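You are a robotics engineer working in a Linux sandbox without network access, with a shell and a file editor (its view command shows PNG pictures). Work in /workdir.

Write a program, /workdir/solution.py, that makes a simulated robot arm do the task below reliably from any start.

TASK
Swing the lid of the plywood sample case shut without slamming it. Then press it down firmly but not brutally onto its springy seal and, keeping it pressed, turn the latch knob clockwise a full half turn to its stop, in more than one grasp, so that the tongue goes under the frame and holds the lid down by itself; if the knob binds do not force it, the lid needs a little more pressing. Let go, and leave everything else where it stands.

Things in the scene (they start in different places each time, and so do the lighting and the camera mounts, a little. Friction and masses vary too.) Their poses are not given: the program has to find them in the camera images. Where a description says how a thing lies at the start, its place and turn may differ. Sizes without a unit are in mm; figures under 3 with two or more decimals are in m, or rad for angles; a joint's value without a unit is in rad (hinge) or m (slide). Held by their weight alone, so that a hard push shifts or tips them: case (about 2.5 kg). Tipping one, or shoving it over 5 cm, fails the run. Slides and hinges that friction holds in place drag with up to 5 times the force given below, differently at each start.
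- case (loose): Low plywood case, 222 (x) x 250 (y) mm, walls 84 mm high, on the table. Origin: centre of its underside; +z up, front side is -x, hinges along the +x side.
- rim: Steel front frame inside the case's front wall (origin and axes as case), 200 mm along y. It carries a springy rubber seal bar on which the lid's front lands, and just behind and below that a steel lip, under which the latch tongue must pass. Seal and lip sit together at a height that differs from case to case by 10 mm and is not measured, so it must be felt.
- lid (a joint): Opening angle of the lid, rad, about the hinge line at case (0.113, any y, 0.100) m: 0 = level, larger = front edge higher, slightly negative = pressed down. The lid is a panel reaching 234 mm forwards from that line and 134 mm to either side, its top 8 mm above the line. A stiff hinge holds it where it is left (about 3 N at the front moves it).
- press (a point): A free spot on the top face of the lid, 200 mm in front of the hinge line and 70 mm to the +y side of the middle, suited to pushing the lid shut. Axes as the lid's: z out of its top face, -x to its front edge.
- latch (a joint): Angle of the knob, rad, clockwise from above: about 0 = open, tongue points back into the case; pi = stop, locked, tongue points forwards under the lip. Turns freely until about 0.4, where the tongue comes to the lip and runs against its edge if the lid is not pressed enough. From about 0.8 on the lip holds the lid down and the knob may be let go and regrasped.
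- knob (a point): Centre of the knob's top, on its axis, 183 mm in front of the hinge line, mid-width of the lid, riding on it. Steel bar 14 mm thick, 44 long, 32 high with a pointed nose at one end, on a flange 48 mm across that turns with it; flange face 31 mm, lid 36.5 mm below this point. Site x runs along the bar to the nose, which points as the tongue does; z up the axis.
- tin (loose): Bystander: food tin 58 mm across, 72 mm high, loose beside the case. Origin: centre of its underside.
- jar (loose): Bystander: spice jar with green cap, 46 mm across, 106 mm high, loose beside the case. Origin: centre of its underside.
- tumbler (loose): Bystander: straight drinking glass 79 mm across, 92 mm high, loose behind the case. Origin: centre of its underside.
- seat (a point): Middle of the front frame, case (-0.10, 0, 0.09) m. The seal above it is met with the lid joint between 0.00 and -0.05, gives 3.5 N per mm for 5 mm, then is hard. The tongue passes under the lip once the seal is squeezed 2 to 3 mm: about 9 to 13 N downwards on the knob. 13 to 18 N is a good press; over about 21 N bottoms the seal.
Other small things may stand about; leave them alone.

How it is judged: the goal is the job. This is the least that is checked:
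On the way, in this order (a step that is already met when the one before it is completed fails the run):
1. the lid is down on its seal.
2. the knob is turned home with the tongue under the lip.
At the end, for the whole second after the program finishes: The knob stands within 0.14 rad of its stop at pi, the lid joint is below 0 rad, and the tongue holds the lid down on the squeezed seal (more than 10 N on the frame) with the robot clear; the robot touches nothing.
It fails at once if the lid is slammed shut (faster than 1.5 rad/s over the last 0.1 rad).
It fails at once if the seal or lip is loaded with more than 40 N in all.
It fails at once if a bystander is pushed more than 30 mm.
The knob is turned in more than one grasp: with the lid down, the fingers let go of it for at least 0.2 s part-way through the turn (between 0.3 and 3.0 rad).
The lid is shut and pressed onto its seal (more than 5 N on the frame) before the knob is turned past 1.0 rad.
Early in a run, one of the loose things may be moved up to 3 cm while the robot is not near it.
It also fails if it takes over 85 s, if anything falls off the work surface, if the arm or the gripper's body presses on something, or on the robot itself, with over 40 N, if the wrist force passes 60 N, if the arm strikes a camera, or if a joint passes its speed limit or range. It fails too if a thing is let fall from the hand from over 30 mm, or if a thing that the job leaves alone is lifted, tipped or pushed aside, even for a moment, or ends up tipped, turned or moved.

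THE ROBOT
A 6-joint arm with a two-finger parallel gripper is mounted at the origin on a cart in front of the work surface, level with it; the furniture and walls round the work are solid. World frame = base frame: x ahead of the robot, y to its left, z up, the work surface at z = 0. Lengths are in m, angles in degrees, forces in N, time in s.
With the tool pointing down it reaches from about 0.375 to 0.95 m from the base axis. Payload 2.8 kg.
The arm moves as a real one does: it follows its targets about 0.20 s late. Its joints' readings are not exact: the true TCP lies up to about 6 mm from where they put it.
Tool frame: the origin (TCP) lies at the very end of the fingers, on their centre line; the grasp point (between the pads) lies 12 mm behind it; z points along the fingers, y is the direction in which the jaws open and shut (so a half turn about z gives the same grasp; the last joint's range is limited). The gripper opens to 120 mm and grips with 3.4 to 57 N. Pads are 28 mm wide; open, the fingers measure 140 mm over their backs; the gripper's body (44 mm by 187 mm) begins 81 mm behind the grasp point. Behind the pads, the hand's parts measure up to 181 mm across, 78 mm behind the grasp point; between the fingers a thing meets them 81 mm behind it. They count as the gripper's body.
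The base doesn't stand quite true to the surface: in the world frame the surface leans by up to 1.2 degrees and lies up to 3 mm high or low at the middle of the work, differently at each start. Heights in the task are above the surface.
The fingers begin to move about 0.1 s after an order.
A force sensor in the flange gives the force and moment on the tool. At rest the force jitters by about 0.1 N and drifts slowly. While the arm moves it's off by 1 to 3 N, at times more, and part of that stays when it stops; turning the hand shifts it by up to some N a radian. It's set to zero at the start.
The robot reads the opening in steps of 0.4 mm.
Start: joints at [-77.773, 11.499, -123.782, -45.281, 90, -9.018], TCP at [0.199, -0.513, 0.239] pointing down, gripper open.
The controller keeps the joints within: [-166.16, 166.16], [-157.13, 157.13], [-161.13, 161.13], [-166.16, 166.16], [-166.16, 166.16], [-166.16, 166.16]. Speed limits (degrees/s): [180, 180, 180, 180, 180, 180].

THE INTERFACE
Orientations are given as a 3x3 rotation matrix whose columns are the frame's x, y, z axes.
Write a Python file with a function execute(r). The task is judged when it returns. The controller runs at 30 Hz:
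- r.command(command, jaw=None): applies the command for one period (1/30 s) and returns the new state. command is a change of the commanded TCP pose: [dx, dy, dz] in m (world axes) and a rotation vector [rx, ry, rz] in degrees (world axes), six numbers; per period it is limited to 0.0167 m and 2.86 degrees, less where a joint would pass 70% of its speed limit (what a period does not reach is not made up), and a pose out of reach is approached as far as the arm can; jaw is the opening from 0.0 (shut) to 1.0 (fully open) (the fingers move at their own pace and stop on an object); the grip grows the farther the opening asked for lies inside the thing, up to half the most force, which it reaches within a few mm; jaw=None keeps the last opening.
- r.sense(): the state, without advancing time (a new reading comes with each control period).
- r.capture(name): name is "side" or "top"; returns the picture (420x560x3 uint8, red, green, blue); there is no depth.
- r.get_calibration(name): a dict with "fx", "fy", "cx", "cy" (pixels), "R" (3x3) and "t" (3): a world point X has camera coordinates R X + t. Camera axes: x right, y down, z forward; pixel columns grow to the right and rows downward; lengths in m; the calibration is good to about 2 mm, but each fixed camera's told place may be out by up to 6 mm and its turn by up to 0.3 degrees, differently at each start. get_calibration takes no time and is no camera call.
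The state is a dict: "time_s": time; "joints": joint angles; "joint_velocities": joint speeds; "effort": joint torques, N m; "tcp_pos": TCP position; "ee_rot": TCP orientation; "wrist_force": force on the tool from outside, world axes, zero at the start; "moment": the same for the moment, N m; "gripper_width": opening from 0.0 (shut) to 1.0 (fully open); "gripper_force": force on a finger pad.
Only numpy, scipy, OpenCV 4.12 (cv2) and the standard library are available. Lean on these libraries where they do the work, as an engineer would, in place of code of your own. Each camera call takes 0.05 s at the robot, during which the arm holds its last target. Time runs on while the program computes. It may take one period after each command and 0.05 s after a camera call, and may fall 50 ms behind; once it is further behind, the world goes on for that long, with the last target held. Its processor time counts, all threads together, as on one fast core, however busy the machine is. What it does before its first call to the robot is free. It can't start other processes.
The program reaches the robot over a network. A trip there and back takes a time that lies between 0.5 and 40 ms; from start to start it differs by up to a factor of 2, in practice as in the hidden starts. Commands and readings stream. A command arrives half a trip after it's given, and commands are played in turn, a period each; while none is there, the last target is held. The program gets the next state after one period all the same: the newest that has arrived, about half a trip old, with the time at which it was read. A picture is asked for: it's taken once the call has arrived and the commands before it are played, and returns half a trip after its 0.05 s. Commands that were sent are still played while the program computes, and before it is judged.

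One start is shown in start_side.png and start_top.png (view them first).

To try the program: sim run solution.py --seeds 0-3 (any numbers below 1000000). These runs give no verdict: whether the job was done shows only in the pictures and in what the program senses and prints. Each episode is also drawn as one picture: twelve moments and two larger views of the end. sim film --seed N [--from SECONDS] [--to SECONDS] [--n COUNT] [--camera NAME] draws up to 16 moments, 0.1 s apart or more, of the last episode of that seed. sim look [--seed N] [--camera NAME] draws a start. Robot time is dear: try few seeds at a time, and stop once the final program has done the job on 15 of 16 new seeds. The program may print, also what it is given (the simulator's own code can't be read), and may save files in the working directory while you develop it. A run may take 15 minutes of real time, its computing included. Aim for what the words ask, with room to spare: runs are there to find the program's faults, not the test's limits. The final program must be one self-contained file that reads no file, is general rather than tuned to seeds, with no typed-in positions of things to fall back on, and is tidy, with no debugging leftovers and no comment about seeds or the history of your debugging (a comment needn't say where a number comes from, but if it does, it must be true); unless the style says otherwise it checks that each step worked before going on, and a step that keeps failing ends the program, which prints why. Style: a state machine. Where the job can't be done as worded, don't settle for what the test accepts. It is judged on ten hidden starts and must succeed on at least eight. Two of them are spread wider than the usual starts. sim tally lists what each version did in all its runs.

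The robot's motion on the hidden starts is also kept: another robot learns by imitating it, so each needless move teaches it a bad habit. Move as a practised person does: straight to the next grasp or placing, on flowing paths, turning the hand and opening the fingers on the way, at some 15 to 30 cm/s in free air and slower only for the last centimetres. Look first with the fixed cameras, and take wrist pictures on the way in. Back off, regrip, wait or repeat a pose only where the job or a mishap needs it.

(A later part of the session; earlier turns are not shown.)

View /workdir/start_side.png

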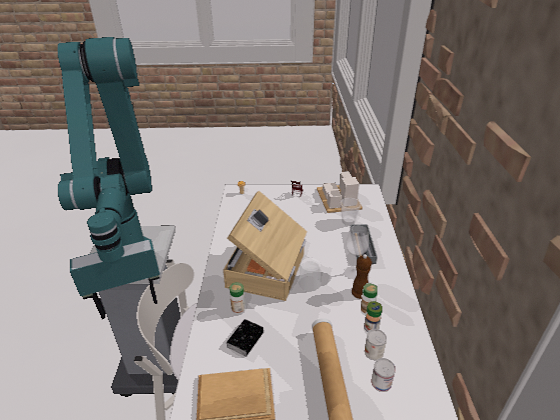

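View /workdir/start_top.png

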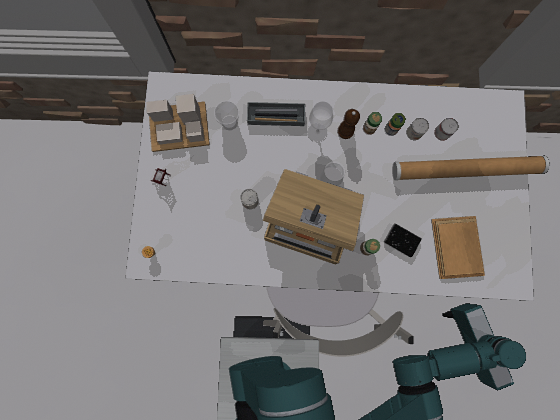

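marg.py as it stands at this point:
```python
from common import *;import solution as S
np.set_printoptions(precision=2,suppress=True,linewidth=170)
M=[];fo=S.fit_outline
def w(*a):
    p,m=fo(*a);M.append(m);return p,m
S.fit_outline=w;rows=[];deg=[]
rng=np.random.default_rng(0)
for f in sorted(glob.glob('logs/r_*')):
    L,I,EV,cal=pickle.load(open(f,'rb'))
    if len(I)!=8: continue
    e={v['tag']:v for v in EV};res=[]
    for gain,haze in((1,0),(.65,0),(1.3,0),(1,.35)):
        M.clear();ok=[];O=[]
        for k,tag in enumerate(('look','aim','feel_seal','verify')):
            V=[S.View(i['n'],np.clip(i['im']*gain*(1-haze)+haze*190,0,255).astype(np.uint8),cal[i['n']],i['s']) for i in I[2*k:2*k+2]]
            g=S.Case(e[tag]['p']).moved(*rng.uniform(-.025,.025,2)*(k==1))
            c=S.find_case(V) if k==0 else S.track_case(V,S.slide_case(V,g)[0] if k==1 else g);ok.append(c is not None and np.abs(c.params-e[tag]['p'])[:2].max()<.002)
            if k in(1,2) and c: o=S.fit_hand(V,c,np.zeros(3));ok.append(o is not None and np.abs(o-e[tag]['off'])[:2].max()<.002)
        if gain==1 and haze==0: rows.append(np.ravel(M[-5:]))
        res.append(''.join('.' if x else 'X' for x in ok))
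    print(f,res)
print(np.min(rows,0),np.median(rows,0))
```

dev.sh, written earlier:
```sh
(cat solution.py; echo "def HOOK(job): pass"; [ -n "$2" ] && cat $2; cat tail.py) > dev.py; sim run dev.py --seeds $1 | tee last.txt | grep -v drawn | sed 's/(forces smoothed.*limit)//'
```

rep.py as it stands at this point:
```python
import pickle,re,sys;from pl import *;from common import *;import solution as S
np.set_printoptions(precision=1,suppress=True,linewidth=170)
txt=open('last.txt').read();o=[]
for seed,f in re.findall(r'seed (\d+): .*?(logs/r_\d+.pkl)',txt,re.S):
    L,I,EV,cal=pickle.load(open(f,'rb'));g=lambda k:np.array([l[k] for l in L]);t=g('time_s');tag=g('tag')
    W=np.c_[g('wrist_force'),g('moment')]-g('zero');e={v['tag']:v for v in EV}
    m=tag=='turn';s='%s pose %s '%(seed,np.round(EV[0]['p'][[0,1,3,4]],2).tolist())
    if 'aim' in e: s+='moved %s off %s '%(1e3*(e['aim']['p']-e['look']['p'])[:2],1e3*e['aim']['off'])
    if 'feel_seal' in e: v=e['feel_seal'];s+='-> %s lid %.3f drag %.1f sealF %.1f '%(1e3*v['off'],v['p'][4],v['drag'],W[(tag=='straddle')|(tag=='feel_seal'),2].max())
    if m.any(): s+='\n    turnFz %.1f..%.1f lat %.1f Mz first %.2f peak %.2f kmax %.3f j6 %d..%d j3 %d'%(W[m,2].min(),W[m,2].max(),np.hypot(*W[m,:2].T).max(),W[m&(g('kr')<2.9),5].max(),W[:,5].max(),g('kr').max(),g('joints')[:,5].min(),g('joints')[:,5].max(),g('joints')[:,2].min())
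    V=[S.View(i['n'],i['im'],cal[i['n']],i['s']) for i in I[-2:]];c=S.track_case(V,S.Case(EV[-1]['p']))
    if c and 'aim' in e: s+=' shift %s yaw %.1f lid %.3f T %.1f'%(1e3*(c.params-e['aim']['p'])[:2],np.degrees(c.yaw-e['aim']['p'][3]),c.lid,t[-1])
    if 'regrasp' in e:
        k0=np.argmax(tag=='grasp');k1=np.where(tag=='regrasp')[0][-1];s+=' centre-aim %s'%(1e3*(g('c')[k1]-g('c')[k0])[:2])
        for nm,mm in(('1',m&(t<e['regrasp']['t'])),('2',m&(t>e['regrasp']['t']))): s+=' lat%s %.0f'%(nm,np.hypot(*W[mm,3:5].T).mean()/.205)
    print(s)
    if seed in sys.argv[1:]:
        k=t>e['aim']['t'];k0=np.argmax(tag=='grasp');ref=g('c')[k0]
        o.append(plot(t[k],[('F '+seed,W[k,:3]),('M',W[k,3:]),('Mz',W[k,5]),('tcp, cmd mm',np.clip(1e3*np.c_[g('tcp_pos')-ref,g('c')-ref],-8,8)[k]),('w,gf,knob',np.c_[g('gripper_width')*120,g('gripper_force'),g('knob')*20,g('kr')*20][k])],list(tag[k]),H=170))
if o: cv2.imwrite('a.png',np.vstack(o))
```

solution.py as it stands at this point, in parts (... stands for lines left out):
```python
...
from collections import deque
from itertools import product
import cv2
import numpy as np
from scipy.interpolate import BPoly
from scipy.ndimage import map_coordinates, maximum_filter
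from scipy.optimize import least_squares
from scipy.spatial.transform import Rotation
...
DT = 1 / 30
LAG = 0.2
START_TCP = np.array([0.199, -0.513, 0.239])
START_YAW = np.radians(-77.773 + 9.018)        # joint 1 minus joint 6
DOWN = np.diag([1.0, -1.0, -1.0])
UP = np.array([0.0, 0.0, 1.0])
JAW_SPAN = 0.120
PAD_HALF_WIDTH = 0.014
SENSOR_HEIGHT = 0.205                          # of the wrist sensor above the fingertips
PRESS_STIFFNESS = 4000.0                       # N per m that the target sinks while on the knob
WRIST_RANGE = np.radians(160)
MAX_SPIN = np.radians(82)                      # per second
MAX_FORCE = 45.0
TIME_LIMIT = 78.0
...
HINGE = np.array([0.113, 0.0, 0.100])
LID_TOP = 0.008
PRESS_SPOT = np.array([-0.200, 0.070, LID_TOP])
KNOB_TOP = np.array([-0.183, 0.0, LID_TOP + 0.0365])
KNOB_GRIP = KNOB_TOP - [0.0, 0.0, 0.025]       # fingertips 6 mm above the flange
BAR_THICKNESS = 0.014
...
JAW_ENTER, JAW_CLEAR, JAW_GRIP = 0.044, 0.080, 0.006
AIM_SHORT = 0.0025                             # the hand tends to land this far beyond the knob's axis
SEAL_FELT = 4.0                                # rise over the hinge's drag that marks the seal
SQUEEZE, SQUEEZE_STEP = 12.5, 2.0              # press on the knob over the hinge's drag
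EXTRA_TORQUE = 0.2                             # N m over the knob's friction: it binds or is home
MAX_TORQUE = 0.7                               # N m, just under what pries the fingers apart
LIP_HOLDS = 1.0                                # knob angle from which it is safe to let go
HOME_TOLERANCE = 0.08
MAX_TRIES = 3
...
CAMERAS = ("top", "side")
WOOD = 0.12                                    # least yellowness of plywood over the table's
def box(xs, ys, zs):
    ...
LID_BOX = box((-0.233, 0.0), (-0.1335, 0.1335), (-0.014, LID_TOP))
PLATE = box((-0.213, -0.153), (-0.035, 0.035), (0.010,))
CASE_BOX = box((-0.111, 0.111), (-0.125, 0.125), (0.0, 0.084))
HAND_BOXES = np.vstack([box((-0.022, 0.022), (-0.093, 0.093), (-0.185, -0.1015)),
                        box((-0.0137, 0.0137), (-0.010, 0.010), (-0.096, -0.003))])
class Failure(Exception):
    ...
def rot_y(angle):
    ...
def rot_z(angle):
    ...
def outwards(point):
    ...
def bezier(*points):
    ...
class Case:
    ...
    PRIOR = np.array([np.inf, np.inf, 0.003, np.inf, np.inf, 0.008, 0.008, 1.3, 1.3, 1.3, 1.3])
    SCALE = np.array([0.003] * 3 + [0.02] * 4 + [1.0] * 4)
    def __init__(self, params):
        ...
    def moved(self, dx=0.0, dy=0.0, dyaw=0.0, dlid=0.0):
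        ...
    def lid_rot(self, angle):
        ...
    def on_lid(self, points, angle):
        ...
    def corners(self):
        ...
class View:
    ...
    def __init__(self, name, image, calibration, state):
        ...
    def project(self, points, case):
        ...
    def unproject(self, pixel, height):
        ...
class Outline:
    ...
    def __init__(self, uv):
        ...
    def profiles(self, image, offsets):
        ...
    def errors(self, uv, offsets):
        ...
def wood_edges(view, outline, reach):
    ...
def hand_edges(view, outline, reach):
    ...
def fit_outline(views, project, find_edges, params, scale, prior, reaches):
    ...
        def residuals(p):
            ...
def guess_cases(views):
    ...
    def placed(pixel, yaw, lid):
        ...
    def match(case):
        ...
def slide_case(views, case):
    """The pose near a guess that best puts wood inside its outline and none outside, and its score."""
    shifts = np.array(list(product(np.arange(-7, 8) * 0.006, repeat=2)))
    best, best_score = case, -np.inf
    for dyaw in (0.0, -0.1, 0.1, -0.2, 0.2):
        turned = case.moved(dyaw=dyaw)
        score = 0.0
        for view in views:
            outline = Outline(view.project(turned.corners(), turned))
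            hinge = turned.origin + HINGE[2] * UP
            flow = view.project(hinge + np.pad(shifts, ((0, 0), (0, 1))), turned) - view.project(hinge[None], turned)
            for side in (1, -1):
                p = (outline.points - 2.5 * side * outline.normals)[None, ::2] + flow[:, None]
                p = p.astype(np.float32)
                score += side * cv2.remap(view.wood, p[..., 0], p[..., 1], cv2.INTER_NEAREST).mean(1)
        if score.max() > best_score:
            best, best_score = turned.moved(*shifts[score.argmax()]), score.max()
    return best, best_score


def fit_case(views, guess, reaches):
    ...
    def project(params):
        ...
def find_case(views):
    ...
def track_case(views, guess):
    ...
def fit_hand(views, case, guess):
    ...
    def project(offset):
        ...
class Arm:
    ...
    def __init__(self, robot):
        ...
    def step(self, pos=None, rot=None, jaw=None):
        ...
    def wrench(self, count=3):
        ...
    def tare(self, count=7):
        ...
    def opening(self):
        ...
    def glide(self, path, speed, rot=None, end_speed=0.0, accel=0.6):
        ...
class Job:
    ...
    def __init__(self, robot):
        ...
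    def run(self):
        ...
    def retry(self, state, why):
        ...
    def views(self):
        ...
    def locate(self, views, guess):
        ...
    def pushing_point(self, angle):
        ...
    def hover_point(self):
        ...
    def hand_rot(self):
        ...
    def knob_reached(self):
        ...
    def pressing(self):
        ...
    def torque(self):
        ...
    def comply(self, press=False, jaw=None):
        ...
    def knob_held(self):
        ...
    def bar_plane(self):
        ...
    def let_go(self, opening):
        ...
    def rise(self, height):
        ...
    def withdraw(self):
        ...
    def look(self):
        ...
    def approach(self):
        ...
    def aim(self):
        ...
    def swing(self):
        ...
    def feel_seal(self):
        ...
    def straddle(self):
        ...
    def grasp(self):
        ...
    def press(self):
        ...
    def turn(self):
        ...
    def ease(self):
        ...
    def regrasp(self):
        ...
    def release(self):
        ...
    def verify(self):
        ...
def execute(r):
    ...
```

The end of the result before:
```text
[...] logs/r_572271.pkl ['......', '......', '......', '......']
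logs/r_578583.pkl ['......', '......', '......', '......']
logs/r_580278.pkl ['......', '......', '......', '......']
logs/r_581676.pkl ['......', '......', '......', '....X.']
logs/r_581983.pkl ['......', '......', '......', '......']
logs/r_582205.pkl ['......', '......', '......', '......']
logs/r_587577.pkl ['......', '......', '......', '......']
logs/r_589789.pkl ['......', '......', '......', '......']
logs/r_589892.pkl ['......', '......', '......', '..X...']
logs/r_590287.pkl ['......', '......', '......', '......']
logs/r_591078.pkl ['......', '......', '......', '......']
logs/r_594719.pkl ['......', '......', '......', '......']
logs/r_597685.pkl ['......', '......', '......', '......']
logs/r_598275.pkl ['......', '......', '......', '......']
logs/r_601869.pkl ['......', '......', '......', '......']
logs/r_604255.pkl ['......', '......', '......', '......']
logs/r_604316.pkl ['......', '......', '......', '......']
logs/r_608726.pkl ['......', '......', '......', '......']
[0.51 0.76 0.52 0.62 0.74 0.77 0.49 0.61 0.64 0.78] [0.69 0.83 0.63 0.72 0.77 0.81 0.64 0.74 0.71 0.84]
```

```bash
cd /workdir; sed -n '1,75p;265,600p' solution.py; awk 'length>115' solution.py
```

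```text
"""Shut the lid of the sample case, press it onto its seal and lock the latch in two grasps.

The case and the robot's own hand are both located by fitting their outlines in the two fixed
cameras, so that camera and joint errors cancel. The seal, a binding tongue and the knob's stop
are felt with the wrist sensor. Units are m, rad, N and s.
"""
from collections import deque
from itertools import product

import cv2
import numpy as np
from scipy.interpolate import BPoly
from scipy.ndimage import map_coordinates, maximum_filter
from scipy.optimize import least_squares
from scipy.spatial.transform import Rotation

cv2.setNumThreads(1)

# ---- Robot ----
DT = 1 / 30
LAG = 0.2
START_TCP = np.array([0.199, -0.513, 0.239])
START_YAW = np.radians(-77.773 + 9.018)        # joint 1 minus joint 6
DOWN = np.diag([1.0, -1.0, -1.0])
UP = np.array([0.0, 0.0, 1.0])
JAW_SPAN = 0.120
PAD_HALF_WIDTH = 0.014
SENSOR_HEIGHT = 0.205                          # of the wrist sensor above the fingertips
PRESS_STIFFNESS = 4000.0                       # N per m that the target sinks while on the knob
WRIST_RANGE = np.radians(160)
MAX_SPIN = np.radians(82)                      # per second
MAX_FORCE = 45.0
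TIME_LIMIT = 78.0

# ---- Case: the hinge in the case frame, the rest in the lid frame, whose origin is the hinge ----
HINGE = np.array([0.113, 0.0, 0.100])
LID_TOP = 0.008
PRESS_SPOT = np.array([-0.200, 0.070, LID_TOP])
KNOB_TOP = np.array([-0.183, 0.0, LID_TOP + 0.0365])
KNOB_GRIP = KNOB_TOP - [0.0, 0.0, 0.025]       # fingertips 6 mm above the flange
BAR_THICKNESS = 0.014

# ---- Handling ----
JAW_ENTER, JAW_CLEAR, JAW_GRIP = 0.044, 0.080, 0.006
AIM_SHORT = 0.0025                             # the hand tends to land this far beyond the knob's axis
SEAL_FELT = 4.0                                # rise over the hinge's drag that marks the seal
SQUEEZE, SQUEEZE_STEP = 12.5, 2.0              # press on the knob over the hinge's drag
EXTRA_TORQUE = 0.2                             # N m over the knob's friction: it binds or is home
MAX_TORQUE = 0.7                               # N m, just under what pries the fingers apart
LIP_HOLDS = 1.0                                # knob angle from which it is safe to let go
HOME_TOLERANCE = 0.08
MAX_TRIES = 3

# ---- Vision ----
CAMERAS = ("top", "side")
WOOD = 0.12                                    # least yellowness of plywood over the table's


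def box(xs, ys, zs):
    return np.array(list(product(xs, ys, zs)), float)


LID_BOX = box((-0.233, 0.0), (-0.1335, 0.1335), (-0.014, LID_TOP))
PLATE = box((-0.213, -0.153), (-0.035, 0.035), (0.010,))
CASE_BOX = box((-0.111, 0.111), (-0.125, 0.125), (0.0, 0.084))
HAND_BOXES = np.vstack([box((-0.022, 0.022), (-0.093, 0.093), (-0.185, -0.1015)),
                        box((-0.0137, 0.0137), (-0.010, 0.010), (-0.096, -0.003))])


class Failure(Exception):
    """A step cannot be completed."""


def rot_y(angle):
    c, s = np.cos(angle), np.sin(angle)


def fit_case(views, guess, reaches):
    """Exact pose of the case near a guess, and the share of its outline that the pictures bear out."""
    def project(params):
        case = Case(params)
        corners = case.corners()
        return [view.project(corners, case) for view in views]

    params, matched = fit_outline(views, project, wood_edges, guess.params, Case.SCALE, Case.PRIOR, reaches)
    return Case(params), np.mean(matched)


def find_case(views):
    """The case anywhere within reach, or None."""
    guesses = sorted((slide_case(views, guess) for guess in guess_cases(views)), key=lambda g: -g[1])
    best, best_matched = None, 0.55
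    for guess, _ in guesses[:3]:
        case, matched = fit_case(views, guess, (10, 6, 4, 2, 2))
        if matched > best_matched:
            best, best_matched = case, matched
        if matched > 0.8:
            break
    return best


def track_case(views, guess):
    """The case close to where it is expected, partly hidden by the arm, or None."""
    case, matched = fit_case(views, guess, (6, 3, 2))
    return case if matched > 0.45 else None


def fit_hand(views, case, guess):
    """Where the cameras see the shut hand minus where the joints put it, or None."""
    def project(offset):
        return [view.project(HAND_BOXES @ view.state["ee_rot"].T + view.state["tcp_pos"] + offset, case)
                for view in views]

    offset, matched = fit_outline(views, project, hand_edges, guess, 0.003, 0.03, (6, 3, 1.5))
    return offset if min(matched) > 0.3 and np.linalg.norm(offset) < 0.025 else None


# ======================================= Motion =======================================

class Arm:
    """Keeps the commanded pose and the wrist readings since the last tare."""

    def __init__(self, robot):
        self.robot = robot
        self.pos, self.rot = START_TCP.copy(), rot_z(START_YAW) @ DOWN
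        self.state = None
        self.readings = deque([np.zeros(6)], maxlen=60)
        self.zero = np.zeros(6)
        self.guarded = True

    def step(self, pos=None, rot=None, jaw=None):
        """One control period towards a pose; jaw is the opening in m."""
        move = np.zeros(3) if pos is None else pos - self.pos
        turn = np.zeros(3) if rot is None else Rotation.from_matrix(rot @ self.rot.T).as_rotvec()
        move = move * 0.015 / max(np.linalg.norm(move), 0.015)
        turn = turn * 0.049 / max(np.linalg.norm(turn), 0.049)
        self.state = self.robot.command([*move, *np.degrees(turn)], None if jaw is None else jaw / JAW_SPAN)
        self.pos = self.pos + move
        self.rot = Rotation.from_rotvec(turn).as_matrix() @ self.rot
        self.readings.append(np.append(self.state["wrist_force"], self.state["moment"]))
        if self.guarded and np.linalg.norm(self.wrench(2)[:3]) > MAX_FORCE:
            raise Failure("the wrist force is too high")
        if self.guarded and self.state["time_s"] > TIME_LIMIT:
            raise Failure("out of time")

    def wrench(self, count=3):
        """Force and moment, as the median of the latest readings."""
        return np.median(list(self.readings)[-count:], axis=0) - self.zero

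    def tare(self, count=7):
        self.zero = self.zero + self.wrench(count)

    @property
    def opening(self):
        return self.state["gripper_width"] * JAW_SPAN

    def glide(self, path, speed, rot=None, end_speed=0.0, accel=0.6):
        """Yield the poses, a period apart, that run along a path while turning to rot."""
        along = np.append(0, np.cumsum(np.linalg.norm(np.diff(path, axis=0), axis=1)))
        start = self.rot
        turn = np.zeros(3) if rot is None else Rotation.from_matrix(rot @ start.T).as_rotvec()
        speed = min(speed, MAX_SPIN * along[-1] / max(np.linalg.norm(turn), 1e-6))
        s = v = 0.0
        while s < along[-1]:
            v = min(v + accel * DT, speed, np.sqrt(end_speed ** 2 + accel * (along[-1] - s)))
            s = min(s + v * DT, along[-1])
            yield (np.array([np.interp(s, along, axis) for axis in path.T]),
                   Rotation.from_rotvec(turn * s / along[-1]).as_matrix() @ start)


# ==================================== State machine ====================================

class Job:
    """Each state is a method that does one step, checks it and returns the next state."""

    def __init__(self, robot):
        self.robot = robot
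        self.arm = Arm(robot)
        self.calibration = {name: robot.get_calibration(name) for name in CAMERAS}
        self.case = None
        self.hand_offset = np.zeros(3)
        self.drag = 0.0            # the hinge's drag, as a force on the knob
        self.squeeze = SQUEEZE
        self.sunk = deque(maxlen=7)  # sinking commanded but not yet felt, per period
        self.frame = None          # axes of the shut lid
        self.knob = 0.0            # commanded knob angle
        self.half_turns = 0        # by which the hand has been wound back against the knob
        self.first_plane = None    # see bar_plane
        self.goal = None           # knob angle at which the present grasp ends
        self.tries = {}

    def run(self):
        state = self.look
        try:
            while state:
                state = state()
        except Failure as why:
            print(f"Stopped in '{state.__name__}': {why}.")
            self.withdraw()

    # ---- Helpers ----

    def retry(self, state, why):
        self.tries[why] = self.tries.get(why, 0) + 1
        if self.tries[why] > MAX_TRIES:
            raise Failure(why)
        print(f"Trying again: {why}.")
        return state

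    def views(self):
        return [View(name, self.robot.capture(name), self.calibration[name], self.robot.sense())
                for name in CAMERAS]

    def locate(self, views, guess):
        """Update the poses of the case and of the hand beside it. Returns whether each was seen."""
        case = track_case(views, guess)
        offset = None if case is None else fit_hand(views, case, self.hand_offset)
        if case is not None:
            self.case = case
        if offset is not None:
            self.hand_offset = offset
        return case is not None, offset is not None

    def pushing_point(self, angle):
        """TCP position that puts the front edge of the shut fingers on the press spot."""
        return self.case.on_lid(PRESS_SPOT, angle) + PAD_HALF_WIDTH * self.case.rot[:, 0] - self.hand_offset

    def hover_point(self):
        """Above the press spot, higher than the lid's edge and the knob."""
        tops = self.case.on_lid(np.vstack([LID_BOX, KNOB_TOP - [0.022, 0, 0]]), self.case.lid)
        return np.append(self.pushing_point(self.case.lid)[:2], tops[:, 2].max() + 0.04)

    def hand_rot(self):
        return self.frame @ rot_z(self.half_turns * np.pi - self.knob) @ DOWN

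    def knob_reached(self):
        """The knob's angle according to the hand that holds it."""
        behind = Rotation.from_matrix(self.arm.state["ee_rot"] @ self.hand_rot().T).as_rotvec()
        return self.knob - behind @ self.frame[:, 2]

    def pressing(self):
        return self.arm.wrench()[:3] @ self.frame[:, 2]

    def torque(self):
        """The knob's resistance to being turned clockwise."""
        return self.arm.wrench(2)[3:] @ self.frame[:, 2]

    def comply(self, press=False, jaw=None):
        """One period on the knob: turn to self.knob, yield sideways and, if asked, keep up the press.

        The press is eased only when clearly too hard, because the joints stick when they reverse.
        Side forces are taken from the moments, which drift far less than the forces as the hand turns.
        """
        arm, axis = self.arm, self.frame[:, 2]
        side = np.cross(axis, arm.wrench()[3:]) / SENSOR_HEIGHT
        load = np.linalg.norm(side)
        give = side / max(load, 1e-6) * np.clip(0.0004 * (load - 3.0), 0.0, 0.006) * DT
        lacking = self.drag + self.squeeze - self.pressing() - PRESS_STIFFNESS * sum(self.sunk)
        sink = np.interp(lacking, [-8.0, -2.0, 0.0, 2.5], [-0.012, 0.0, 0.0, 0.006]) * DT if press else 0.0
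        self.sunk.append(sink)
        # Under a vertical load the arm bends outwards, so the target sinks towards the base.
        bend = 0.5 * max(sink, 0.0) * outwards(arm.pos)
        arm.step(arm.pos + give - sink * axis - bend, self.hand_rot(), jaw)

    def knob_held(self):
        return -0.004 < self.arm.opening - BAR_THICKNESS < 0.010 and self.arm.state["gripper_force"] > 10

    def bar_plane(self):
        """The normal and distance of the upright plane through the held bar, which contains its axis."""
        normal = self.arm.state["ee_rot"][:2, 1]
        return np.append(normal, normal @ self.arm.state["tcp_pos"][:2])

    def let_go(self, opening):
        """Open the fingers while taking the load off the arm, which would else drop onto the flange."""
        rest = self.arm.state["tcp_pos"] + 0.004 * UP
        for _ in range(30):
            self.arm.step(rest, self.hand_rot(), opening)
            if self.arm.opening > 0.5 * opening:
                return
        raise Failure("the fingers do not open")

    def rise(self, height):
        for pose in self.arm.glide(bezier(self.arm.pos, self.arm.pos + height * UP), 0.18):
            self.arm.step(*pose)

    def withdraw(self):
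        """Leave the scene as it is after a failure."""
        if self.arm.state is not None:
            self.arm.guarded = False
            for _ in range(10):
                self.arm.step(jaw=JAW_ENTER if self.frame is not None else None)
            self.rise(0.06)

    # ---- States ----

    def look(self):
        self.case = find_case(self.views())
        return self.approach if self.case else self.retry(self.look, "the case is not found")

    def approach(self):
        """Sweep over to the lid, shutting the fingers and lining them up with the case."""
        start, end = self.arm.pos, self.hover_point()
        first, second = start + 0.3 * (end - start), start + 0.9 * (end - start)
        first[2], second[2] = max(start[2], end[2] + 0.03), max(start[2], end[2] + 0.05)
        for pose in self.arm.glide(bezier(start, first, second, end), 0.29, self.case.rot @ DOWN):
            self.arm.step(*pose, jaw=0.0)
        return self.aim

    def aim(self):
        """Look again from close by, as the case may have been moved."""
        for _ in range(4):
            self.arm.step()
        views = self.views()
        if all(self.locate(views, slide_case(views, self.case)[0])):
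            return self.swing
        return self.retry(self.aim, "the case and the hand are not seen together")

    def swing(self):
        """Push the lid along its arc to just short of the highest the seal can be."""
        arm, case = self.arm, self.case
        arm.tare(5)
        meet = max(case.lid, 0.04)
        path = np.vstack([bezier(arm.pos, self.pushing_point(meet + 0.12), self.pushing_point(meet)),
                          [self.pushing_point(angle) for angle in np.linspace(meet, 0.02, 40)[1:]]])
        for pose in arm.glide(path, 0.14, case.rot @ DOWN, end_speed=0.009, accel=0.4):
            arm.step(*pose)
            if arm.wrench()[2] > 30:
                raise Failure("the lid is blocked")
        self.drag = max(arm.wrench(15)[2], 2.5) * PRESS_SPOT[0] / KNOB_TOP[0]
        return self.feel_seal

    def feel_seal(self):
        """Creep on until the seal pushes back, then sight the knob from there."""
        arm = self.arm
        sliding = self.drag * KNOB_TOP[0] / PRESS_SPOT[0]
        while arm.wrench()[2] < sliding + SEAL_FELT:
            if arm.pos[2] < self.pushing_point(-0.12)[2]:
                raise Failure("the seal is not felt")
            arm.step(arm.pos - 0.009 * DT * UP)
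        tip = self.case.rot.T @ (arm.pos + self.hand_offset - self.case.on_lid(np.zeros(3), 0.0))
        felt = np.arctan2(tip[2] - LID_TOP, -PRESS_SPOT[0])
        lid_seen, _ = self.locate(self.views(), self.case.moved(dlid=felt - self.case.lid))
        if not lid_seen:
            return self.retry(self.feel_seal, "the shut lid is not seen")
        if self.case.lid > 0.025:
            self.drag += SEAL_FELT / 2
            return self.retry(self.feel_seal, "the lid is not down")
        # The fingers rest on the lid, which fixes their height better than the cameras do.
        self.frame = self.case.lid_rot(self.case.lid)
        tip = self.frame.T @ (self.robot.sense()["tcp_pos"] + self.hand_offset
                              - self.case.on_lid(PRESS_SPOT, self.case.lid))
        self.hand_offset[2] -= tip[2] - PAD_HALF_WIDTH * abs(self.case.lid)
        return self.straddle

    def straddle(self):
        """Hop over the knob and come down with a finger on either side of the bar."""
        arm, axis = self.arm, self.frame[:, 2]
        start = arm.pos
        grip = self.case.on_lid(KNOB_GRIP, self.case.lid + 0.008) - self.hand_offset
        grip -= AIM_SHORT * outwards(grip)
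        over = grip + 0.032 * axis
        lifted = start + ((over - start) @ axis) * axis
        path = np.vstack([bezier(start, lifted + 0.022 * axis, over + 0.034 * axis, over),
                          np.linspace(over, grip, 10)[1:]])
        for pos, rot in arm.glide(path, 0.16, self.hand_rot()):
            arm.step(pos, rot, JAW_ENTER if pos[2] > start[2] + 0.012 else None)
            if np.linalg.norm((pos - grip)[:2]) < 0.01 and arm.wrench()[2] > 10:
                self.rise(0.04)
                self.locate(self.views(), self.case)
                return self.retry(self.straddle, "a finger landed on the knob")
        return self.grasp

    def grasp(self):
        """Shut the fingers gently on the bar."""
        arm = self.arm
        for jaw in np.linspace(arm.opening, BAR_THICKNESS + 0.008, 7)[1:]:
            arm.step(jaw=jaw)
        arm.tare(3)
        for tick in range(30):
            self.comply(jaw=max(BAR_THICKNESS + 0.008 - 0.002 * (tick + 1), JAW_GRIP))
            if self.knob_held():
                break
        else:
            self.let_go(JAW_ENTER)
            return self.retry(self.grasp, "the bar is not between the pads")
        if self.half_turns:
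            self.goal = np.pi + 2 * HOME_TOLERANCE
        else:
            self.first_plane = self.bar_plane()
            wrist = np.radians(arm.state["joints"][5]) - self.knob
            self.goal = max(np.clip(np.pi / 2, np.pi - WRIST_RANGE - wrist, WRIST_RANGE - wrist), LIP_HOLDS)
        return self.press

    def press(self):
        """Squeeze the seal through the knob."""
        start = self.arm.pos
        while self.pressing() < self.drag + self.squeeze - 3.0:
            if start[2] - self.arm.pos[2] > 0.025:
                raise Failure("the lid does not push back")
            self.comply(press=True, jaw=JAW_GRIP)
        return self.turn

    def turn(self):
        """Turn clockwise under the press, slower where the tongue meets the lip and near the stop."""
        start, speed, friction = self.knob, 0.0, deque(maxlen=15)
        while self.knob < self.goal:
            limit = np.interp(self.knob, [0.6, 0.9, np.pi - 0.4, np.pi - 0.05], [0.6, 1.2, 1.2, 0.17])
            speed = min(speed + 4.0 * DT, limit, np.sqrt(6.0 * (self.goal - self.knob)))
            self.knob = min(self.knob + speed * DT, self.goal)
            self.comply(press=True)
            angle, torque = self.knob_reached(), self.torque()
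            flow = view.project(hinge + np.pad(shifts, ((0, 0), (0, 1))), turned) - view.project(hinge[None], turned)
```

```bash
cd /workdir; python - <<'E'
s=open('solution.py').read()
def R(a,b):
    global s
    assert s.count(a)==1,a
    s=s.replace(a,b)
R("def tare(self, count=7)","def tare(self, count)")
R("LID_BOX = box(","# Outlines as the cameras see them: lid, the knob's steel plate, case, gripper body and shut fingers.\nLID_BOX = box(")
R("            flow = view.project(hinge + np.pad(shifts, ((0, 0), (0, 1))), turned) - view.project(hinge[None], turned)\n","            flow = view.project(middle + shifts, turned) - view.project(middle[None], turned)\n")
R("hinge = turned.origin + HINGE[2] * UP","middle = turned.origin + HINGE[2] * UP")
R("shifts = np.array(list(product(np.arange(-7, 8) * 0.006, repeat=2)))","steps = np.arange(-7, 8) * 0.006\n    shifts = box(steps, steps, (0.0,))")
R("turned.moved(*shifts[score.argmax()])","turned.moved(*shifts[score.argmax(), :2])")
R('"""Keeps the commanded pose and the wrist readings since the last tare."""','"""Keeps the commanded pose and the latest wrist readings."""')
R("which would else drop","which would otherwise drop")
R('''        self.drag = 0.0            # the hinge's drag, as a force on the knob''','''        self.drag = 0.0              # the hinge's drag, as a force on the knob''')
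for a in("self.frame = None  ","self.knob = 0.0  ","self.half_turns = 0  ","self.first_plane = None  ","self.goal = None  "): R(a,a+"  ")
open('solution.py','w').write(s)
E
python marg.py | tail -4; sim run solution.py --seeds 100-107 | sed 's/(forces smoothed.*limit)//'
```

```text
logs/r_604255.pkl ['......', '......', '......', '......']
logs/r_604316.pkl ['......', '......', '......', '......']
logs/r_608726.pkl ['......', '......', '......', '......']
[0.51 0.76 0.52 0.62 0.74 0.77 0.49 0.61 0.64 0.78] [0.69 0.83 0.63 0.72 0.77 0.81 0.64 0.74 0.71 0.84]
seed 100: ran (20.41 s, 0.18 s of it while the program computed)
  peaks : {'wrist_N': 18.06, 'joint_speed': 0.46}
  printed:
    Locked: knob stopped at 3.14 rad, lid at -0.065 rad.
seed 101: ran (20.14 s, 0.31 s of it while the program computed)
  peaks : {'wrist_N': 18.02, 'joint_speed': 0.46}
  printed:
    Locked: knob stopped at 3.14 rad, lid at -0.091 rad.
seed 102: ran (20.19 s, 0.09 s of it while the program computed)
  peaks : {'wrist_N': 17.6, 'joint_speed': 0.46}
  printed:
    Locked: knob stopped at 3.15 rad, lid at -0.083 rad.
seed 103: ran (18.94 s, 0.16 s of it while the program computed)
  peaks : {'wrist_N': 17.95, 'joint_speed': 0.46}
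  printed:
    Locked: knob stopped at 3.15 rad, lid at -0.035 rad.
seed 104: ran (19.76 s, 0.14 s of it while the program computed)
  peaks : {'wrist_N': 16.89, 'joint_speed': 0.46}
  printed:
    Locked: knob stopped at 3.15 rad, lid at -0.061 rad.
seed 105: ran (20.01 s, 0.22 s of it while the program computed)
  peaks : {'wrist_N': 17.22, 'joint_speed': 0.46}
  printed:
    Locked: knob stopped at 3.14 rad, lid at -0.066 rad.
seed 106: ran (19.35 s, 0.16 s of it while the program computed)
  peaks : {'wrist_N': 17.91, 'joint_speed': 0.46}
  printed:
    Locked: knob stopped at 3.15 rad, lid at -0.054 rad.
seed 107: ran (19.72 s, 0.27 s of it while the program computed)
  peaks : {'wrist_N': 18.37, 'joint_speed': 0.46}
  printed:
    Locked: knob stopped at 3.15 rad, lid at -0.054 rad.
seed 100 drawn, picture: /workdir/pics/film_50_100.png
seed 101 drawn, picture: /workdir/pics/film_50_101.png
seed 102 drawn, picture: /workdir/pics/film_50_102.png
seed 103 drawn, picture: /workdir/pics/film_50_103.png
seed 104 drawn, picture: /workdir/pics/film_50_104.png
seed 105 drawn, picture: /workdir/pics/film_50_105.png
seed 106 drawn, picture: /workdir/pics/film_50_106.png
seed 107 drawn, picture: /workdir/pics/film_50_107.png
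8 run
```

View /workdir/pics/film_50_101.png

```bash
cd /workdir; bash dev.sh 101 >/dev/null; python rep.py 101; python - <<'E'
import pickle,re,numpy as np,solution as S
L,I,EV,cal=pickle.load(open(re.search(r'logs/r_\d+.pkl',open('last.txt').read())[0],'rb'))
e={v['tag']:v for v in EV};c=S.Case(e['aim']['p']);print(e['aim']['p'].round(4),e['feel_seal']['p'].round(4))
z=[l['c'][2] for l in L if l['tag']=='feel_seal'][-1];print('margin mm',1e3*(z-(c.on_lid(S.PRESS_SPOT,-.12)-e['aim']['off'])[2]))
E
```

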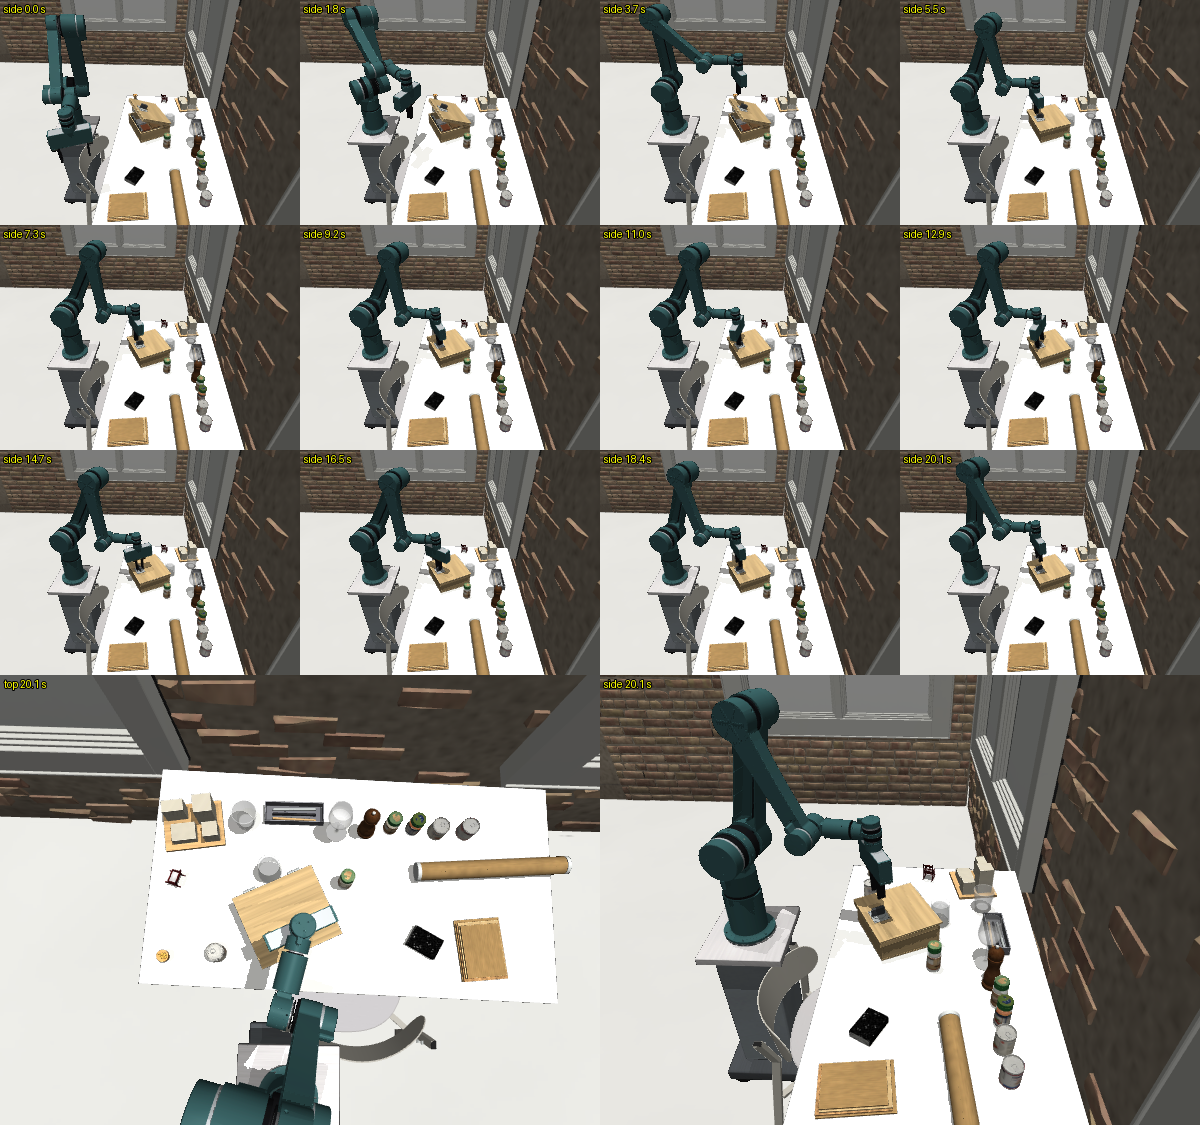

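```text
101 pose [0.54, 0.02, 0.44, 0.44] moved [ 0.  -0.2] off [ 0.8 -0.1  1.9] -> [ 3.2 -0.1  1.2] lid -0.082 drag 4.5 sealF 16.0 
    turnFz 12.4..16.9 lat 9.8 Mz first 0.29 peak 0.61 kmax 3.173 j6 -129..50 j3 -145 shift [-0.  -0.9] yaw 0.1 lid -0.091 T 18.8 centre-aim [0.9 0.8] lat1 4 lat2 7
[ 0.545   0.0159 -0.0015  0.4451  0.4373 -0.0014 -0.0016 -0.3856 -0.2078
 -0.2599  1.0361] [ 5.449e-01  1.510e-02 -8.000e-04  4.460e-01 -8.210e-02 -9.000e-04
 -3.000e-04 -4.335e-01 -2.527e-01 -2.830e-01  9.538e-01]
margin mm 10.609129026747697
```

```bash
cd /workdir; sim run solution.py --seeds 108-115 | sed 's/(forces smoothed.*limit)//'; sim tally
```

```text
seed 108: ran (19.97 s, 0.15 s of it while the program computed)
  peaks : {'wrist_N': 19.63, 'joint_speed': 0.46}
  printed:
    Locked: knob stopped at 3.15 rad, lid at -0.036 rad.
seed 109: ran (19.37 s, 0.17 s of it while the program computed)
  peaks : {'wrist_N': 17.79, 'joint_speed': 0.46}
  printed:
    Locked: knob stopped at 3.17 rad, lid at -0.013 rad.
seed 110: ran (19.47 s, 0.1 s of it while the program computed)
  peaks : {'wrist_N': 17.66, 'joint_speed': 0.46}
  printed:
    Locked: knob stopped at 3.17 rad, lid at -0.035 rad.
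seed 111: ran (19.62 s, 0.13 s of it while the program computed)
  peaks : {'wrist_N': 18.8, 'joint_speed': 0.46}
  printed:
    Locked: knob stopped at 3.14 rad, lid at -0.059 rad.
seed 112: ran (20.88 s, 0.23 s of it while the program computed)
  peaks : {'wrist_N': 17.62, 'joint_speed': 0.46}
  printed:
    Locked: knob stopped at 3.17 rad, lid at -0.075 rad.
seed 113: ran (19.3 s, 0.4 s of it while the program computed)
  peaks : {'wrist_N': 17.98, 'joint_speed': 0.46}
  printed:
    Locked: knob stopped at 3.15 rad, lid at -0.043 rad.
seed 114: ran (19.92 s, 0.07 s of it while the program computed)
  peaks : {'wrist_N': 17.96, 'joint_speed': 0.46}
  printed:
    Locked: knob stopped at 3.17 rad, lid at -0.048 rad.
seed 115: ran (19.89 s, 0.27 s of it while the program computed)
  peaks : {'wrist_N': 17.89, 'joint_speed': 0.46}
  printed:
    Locked: knob stopped at 3.14 rad, lid at -0.060 rad.
seed 108 drawn, picture: /workdir/pics/film_59_108.png
seed 109 drawn, picture: /workdir/pics/film_59_109.png
seed 110 drawn, picture: /workdir/pics/film_59_110.png
seed 111 drawn, picture: /workdir/pics/film_59_111.png
seed 112 drawn, picture: /workdir/pics/film_59_112.png
seed 113 drawn, picture: /workdir/pics/film_59_113.png
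seed 114 drawn, picture: /workdir/pics/film_59_114.png
seed 115 drawn, picture: /workdir/pics/film_59_115.png
8 run
version 1, grab.py: 2 runs, on seeds 0-1; peak wrist force 1 N, highest fall 0 mm, largest shift of a thing to be left alone 0 mm
version 2, grab.py: 14 runs, on seeds 2-15; peak wrist force 1 N, highest fall 0 mm, largest shift of a thing to be left alone 0 mm
version 3, e1.py: 2 runs, on seeds 9-10; peak wrist force 27 N, highest fall 0 mm, largest shift of a thing to be left alone 0 mm
version 4, dev.py: 2 runs, on seeds 0-1; peak wrist force 27 N, highest fall 0 mm, largest shift of a thing to be left alone 0 mm
version 5, dev.py: 3 runs, on seeds 2-4; peak wrist force 26 N, highest fall 0 mm, largest shift of a thing to be left alone 0 mm
version 6, dev.py: 8 runs, on seeds 5-12; peak wrist force 38 N, highest fall 0 mm, largest shift of a thing to be left alone 0 mm
version 7, dev.py: 5 runs, on seeds 7,11,13-15; peak wrist force 24 N, highest fall 0 mm, largest shift of a thing to be left alone 0 mm
version 8, dev.py: 3 runs, on seeds 7,13,15; peak wrist force 20 N, highest fall 0 mm, largest shift of a thing to be left alone 0 mm
version 9, dev.py: 2 runs, on seeds 16-17; peak wrist force 17 N, highest fall 0 mm, largest shift of a thing to be left alone 0 mm
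version 10, dev.py: 1 runs, on seeds 18; peak wrist force 20 N, highest fall 0 mm, largest shift of a thing to be left alone 0 mm
version 11, solution.py as it stands: 16 runs, on seeds 100-115; peak wrist force 20 N, highest fall 0 mm, largest shift of a thing to be left alone 0 mm
version 12, dev.py: 1 runs, on seeds 101; peak wrist force 18 N, highest fall 0 mm, largest shift of a thing to be left alone 0 mm
```

```bash
cd /workdir; python - <<'E'
import cv2,glob,numpy as np
fs=sorted(glob.glob('pics/film_5[09]_1??.png'),key=lambda f:f[-7:])
ims=[cv2.resize(cv2.imread(f)[790:1030,780:1060],None,fx=1.5,fy=1.5,interpolation=cv2.INTER_CUBIC) for f in fs]
cv2.imwrite('a.png',np.vstack([np.hstack(ims[i:i+4]) for i in range(0,16,4)]))
E
```

View /workdir/a.png

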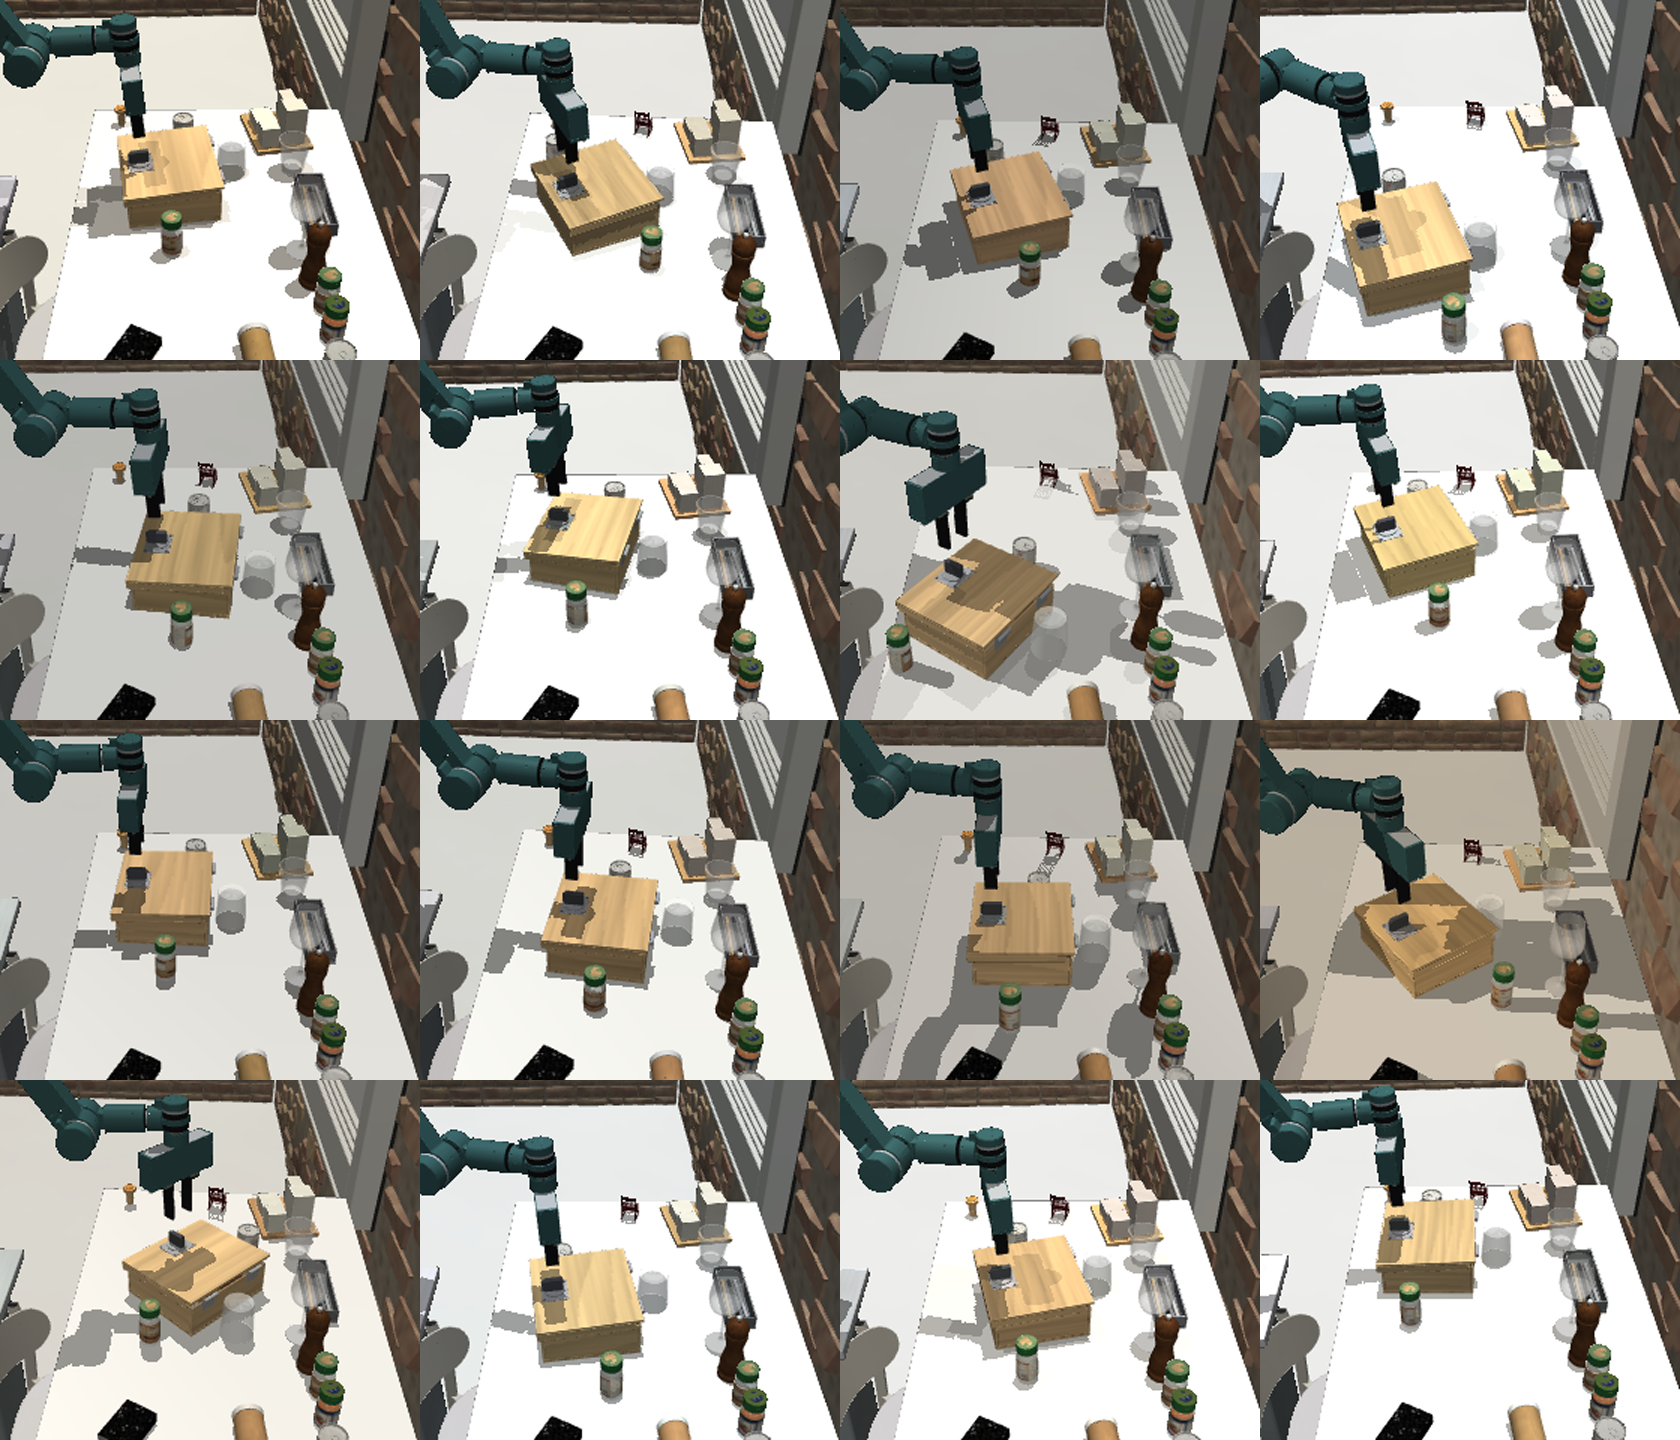

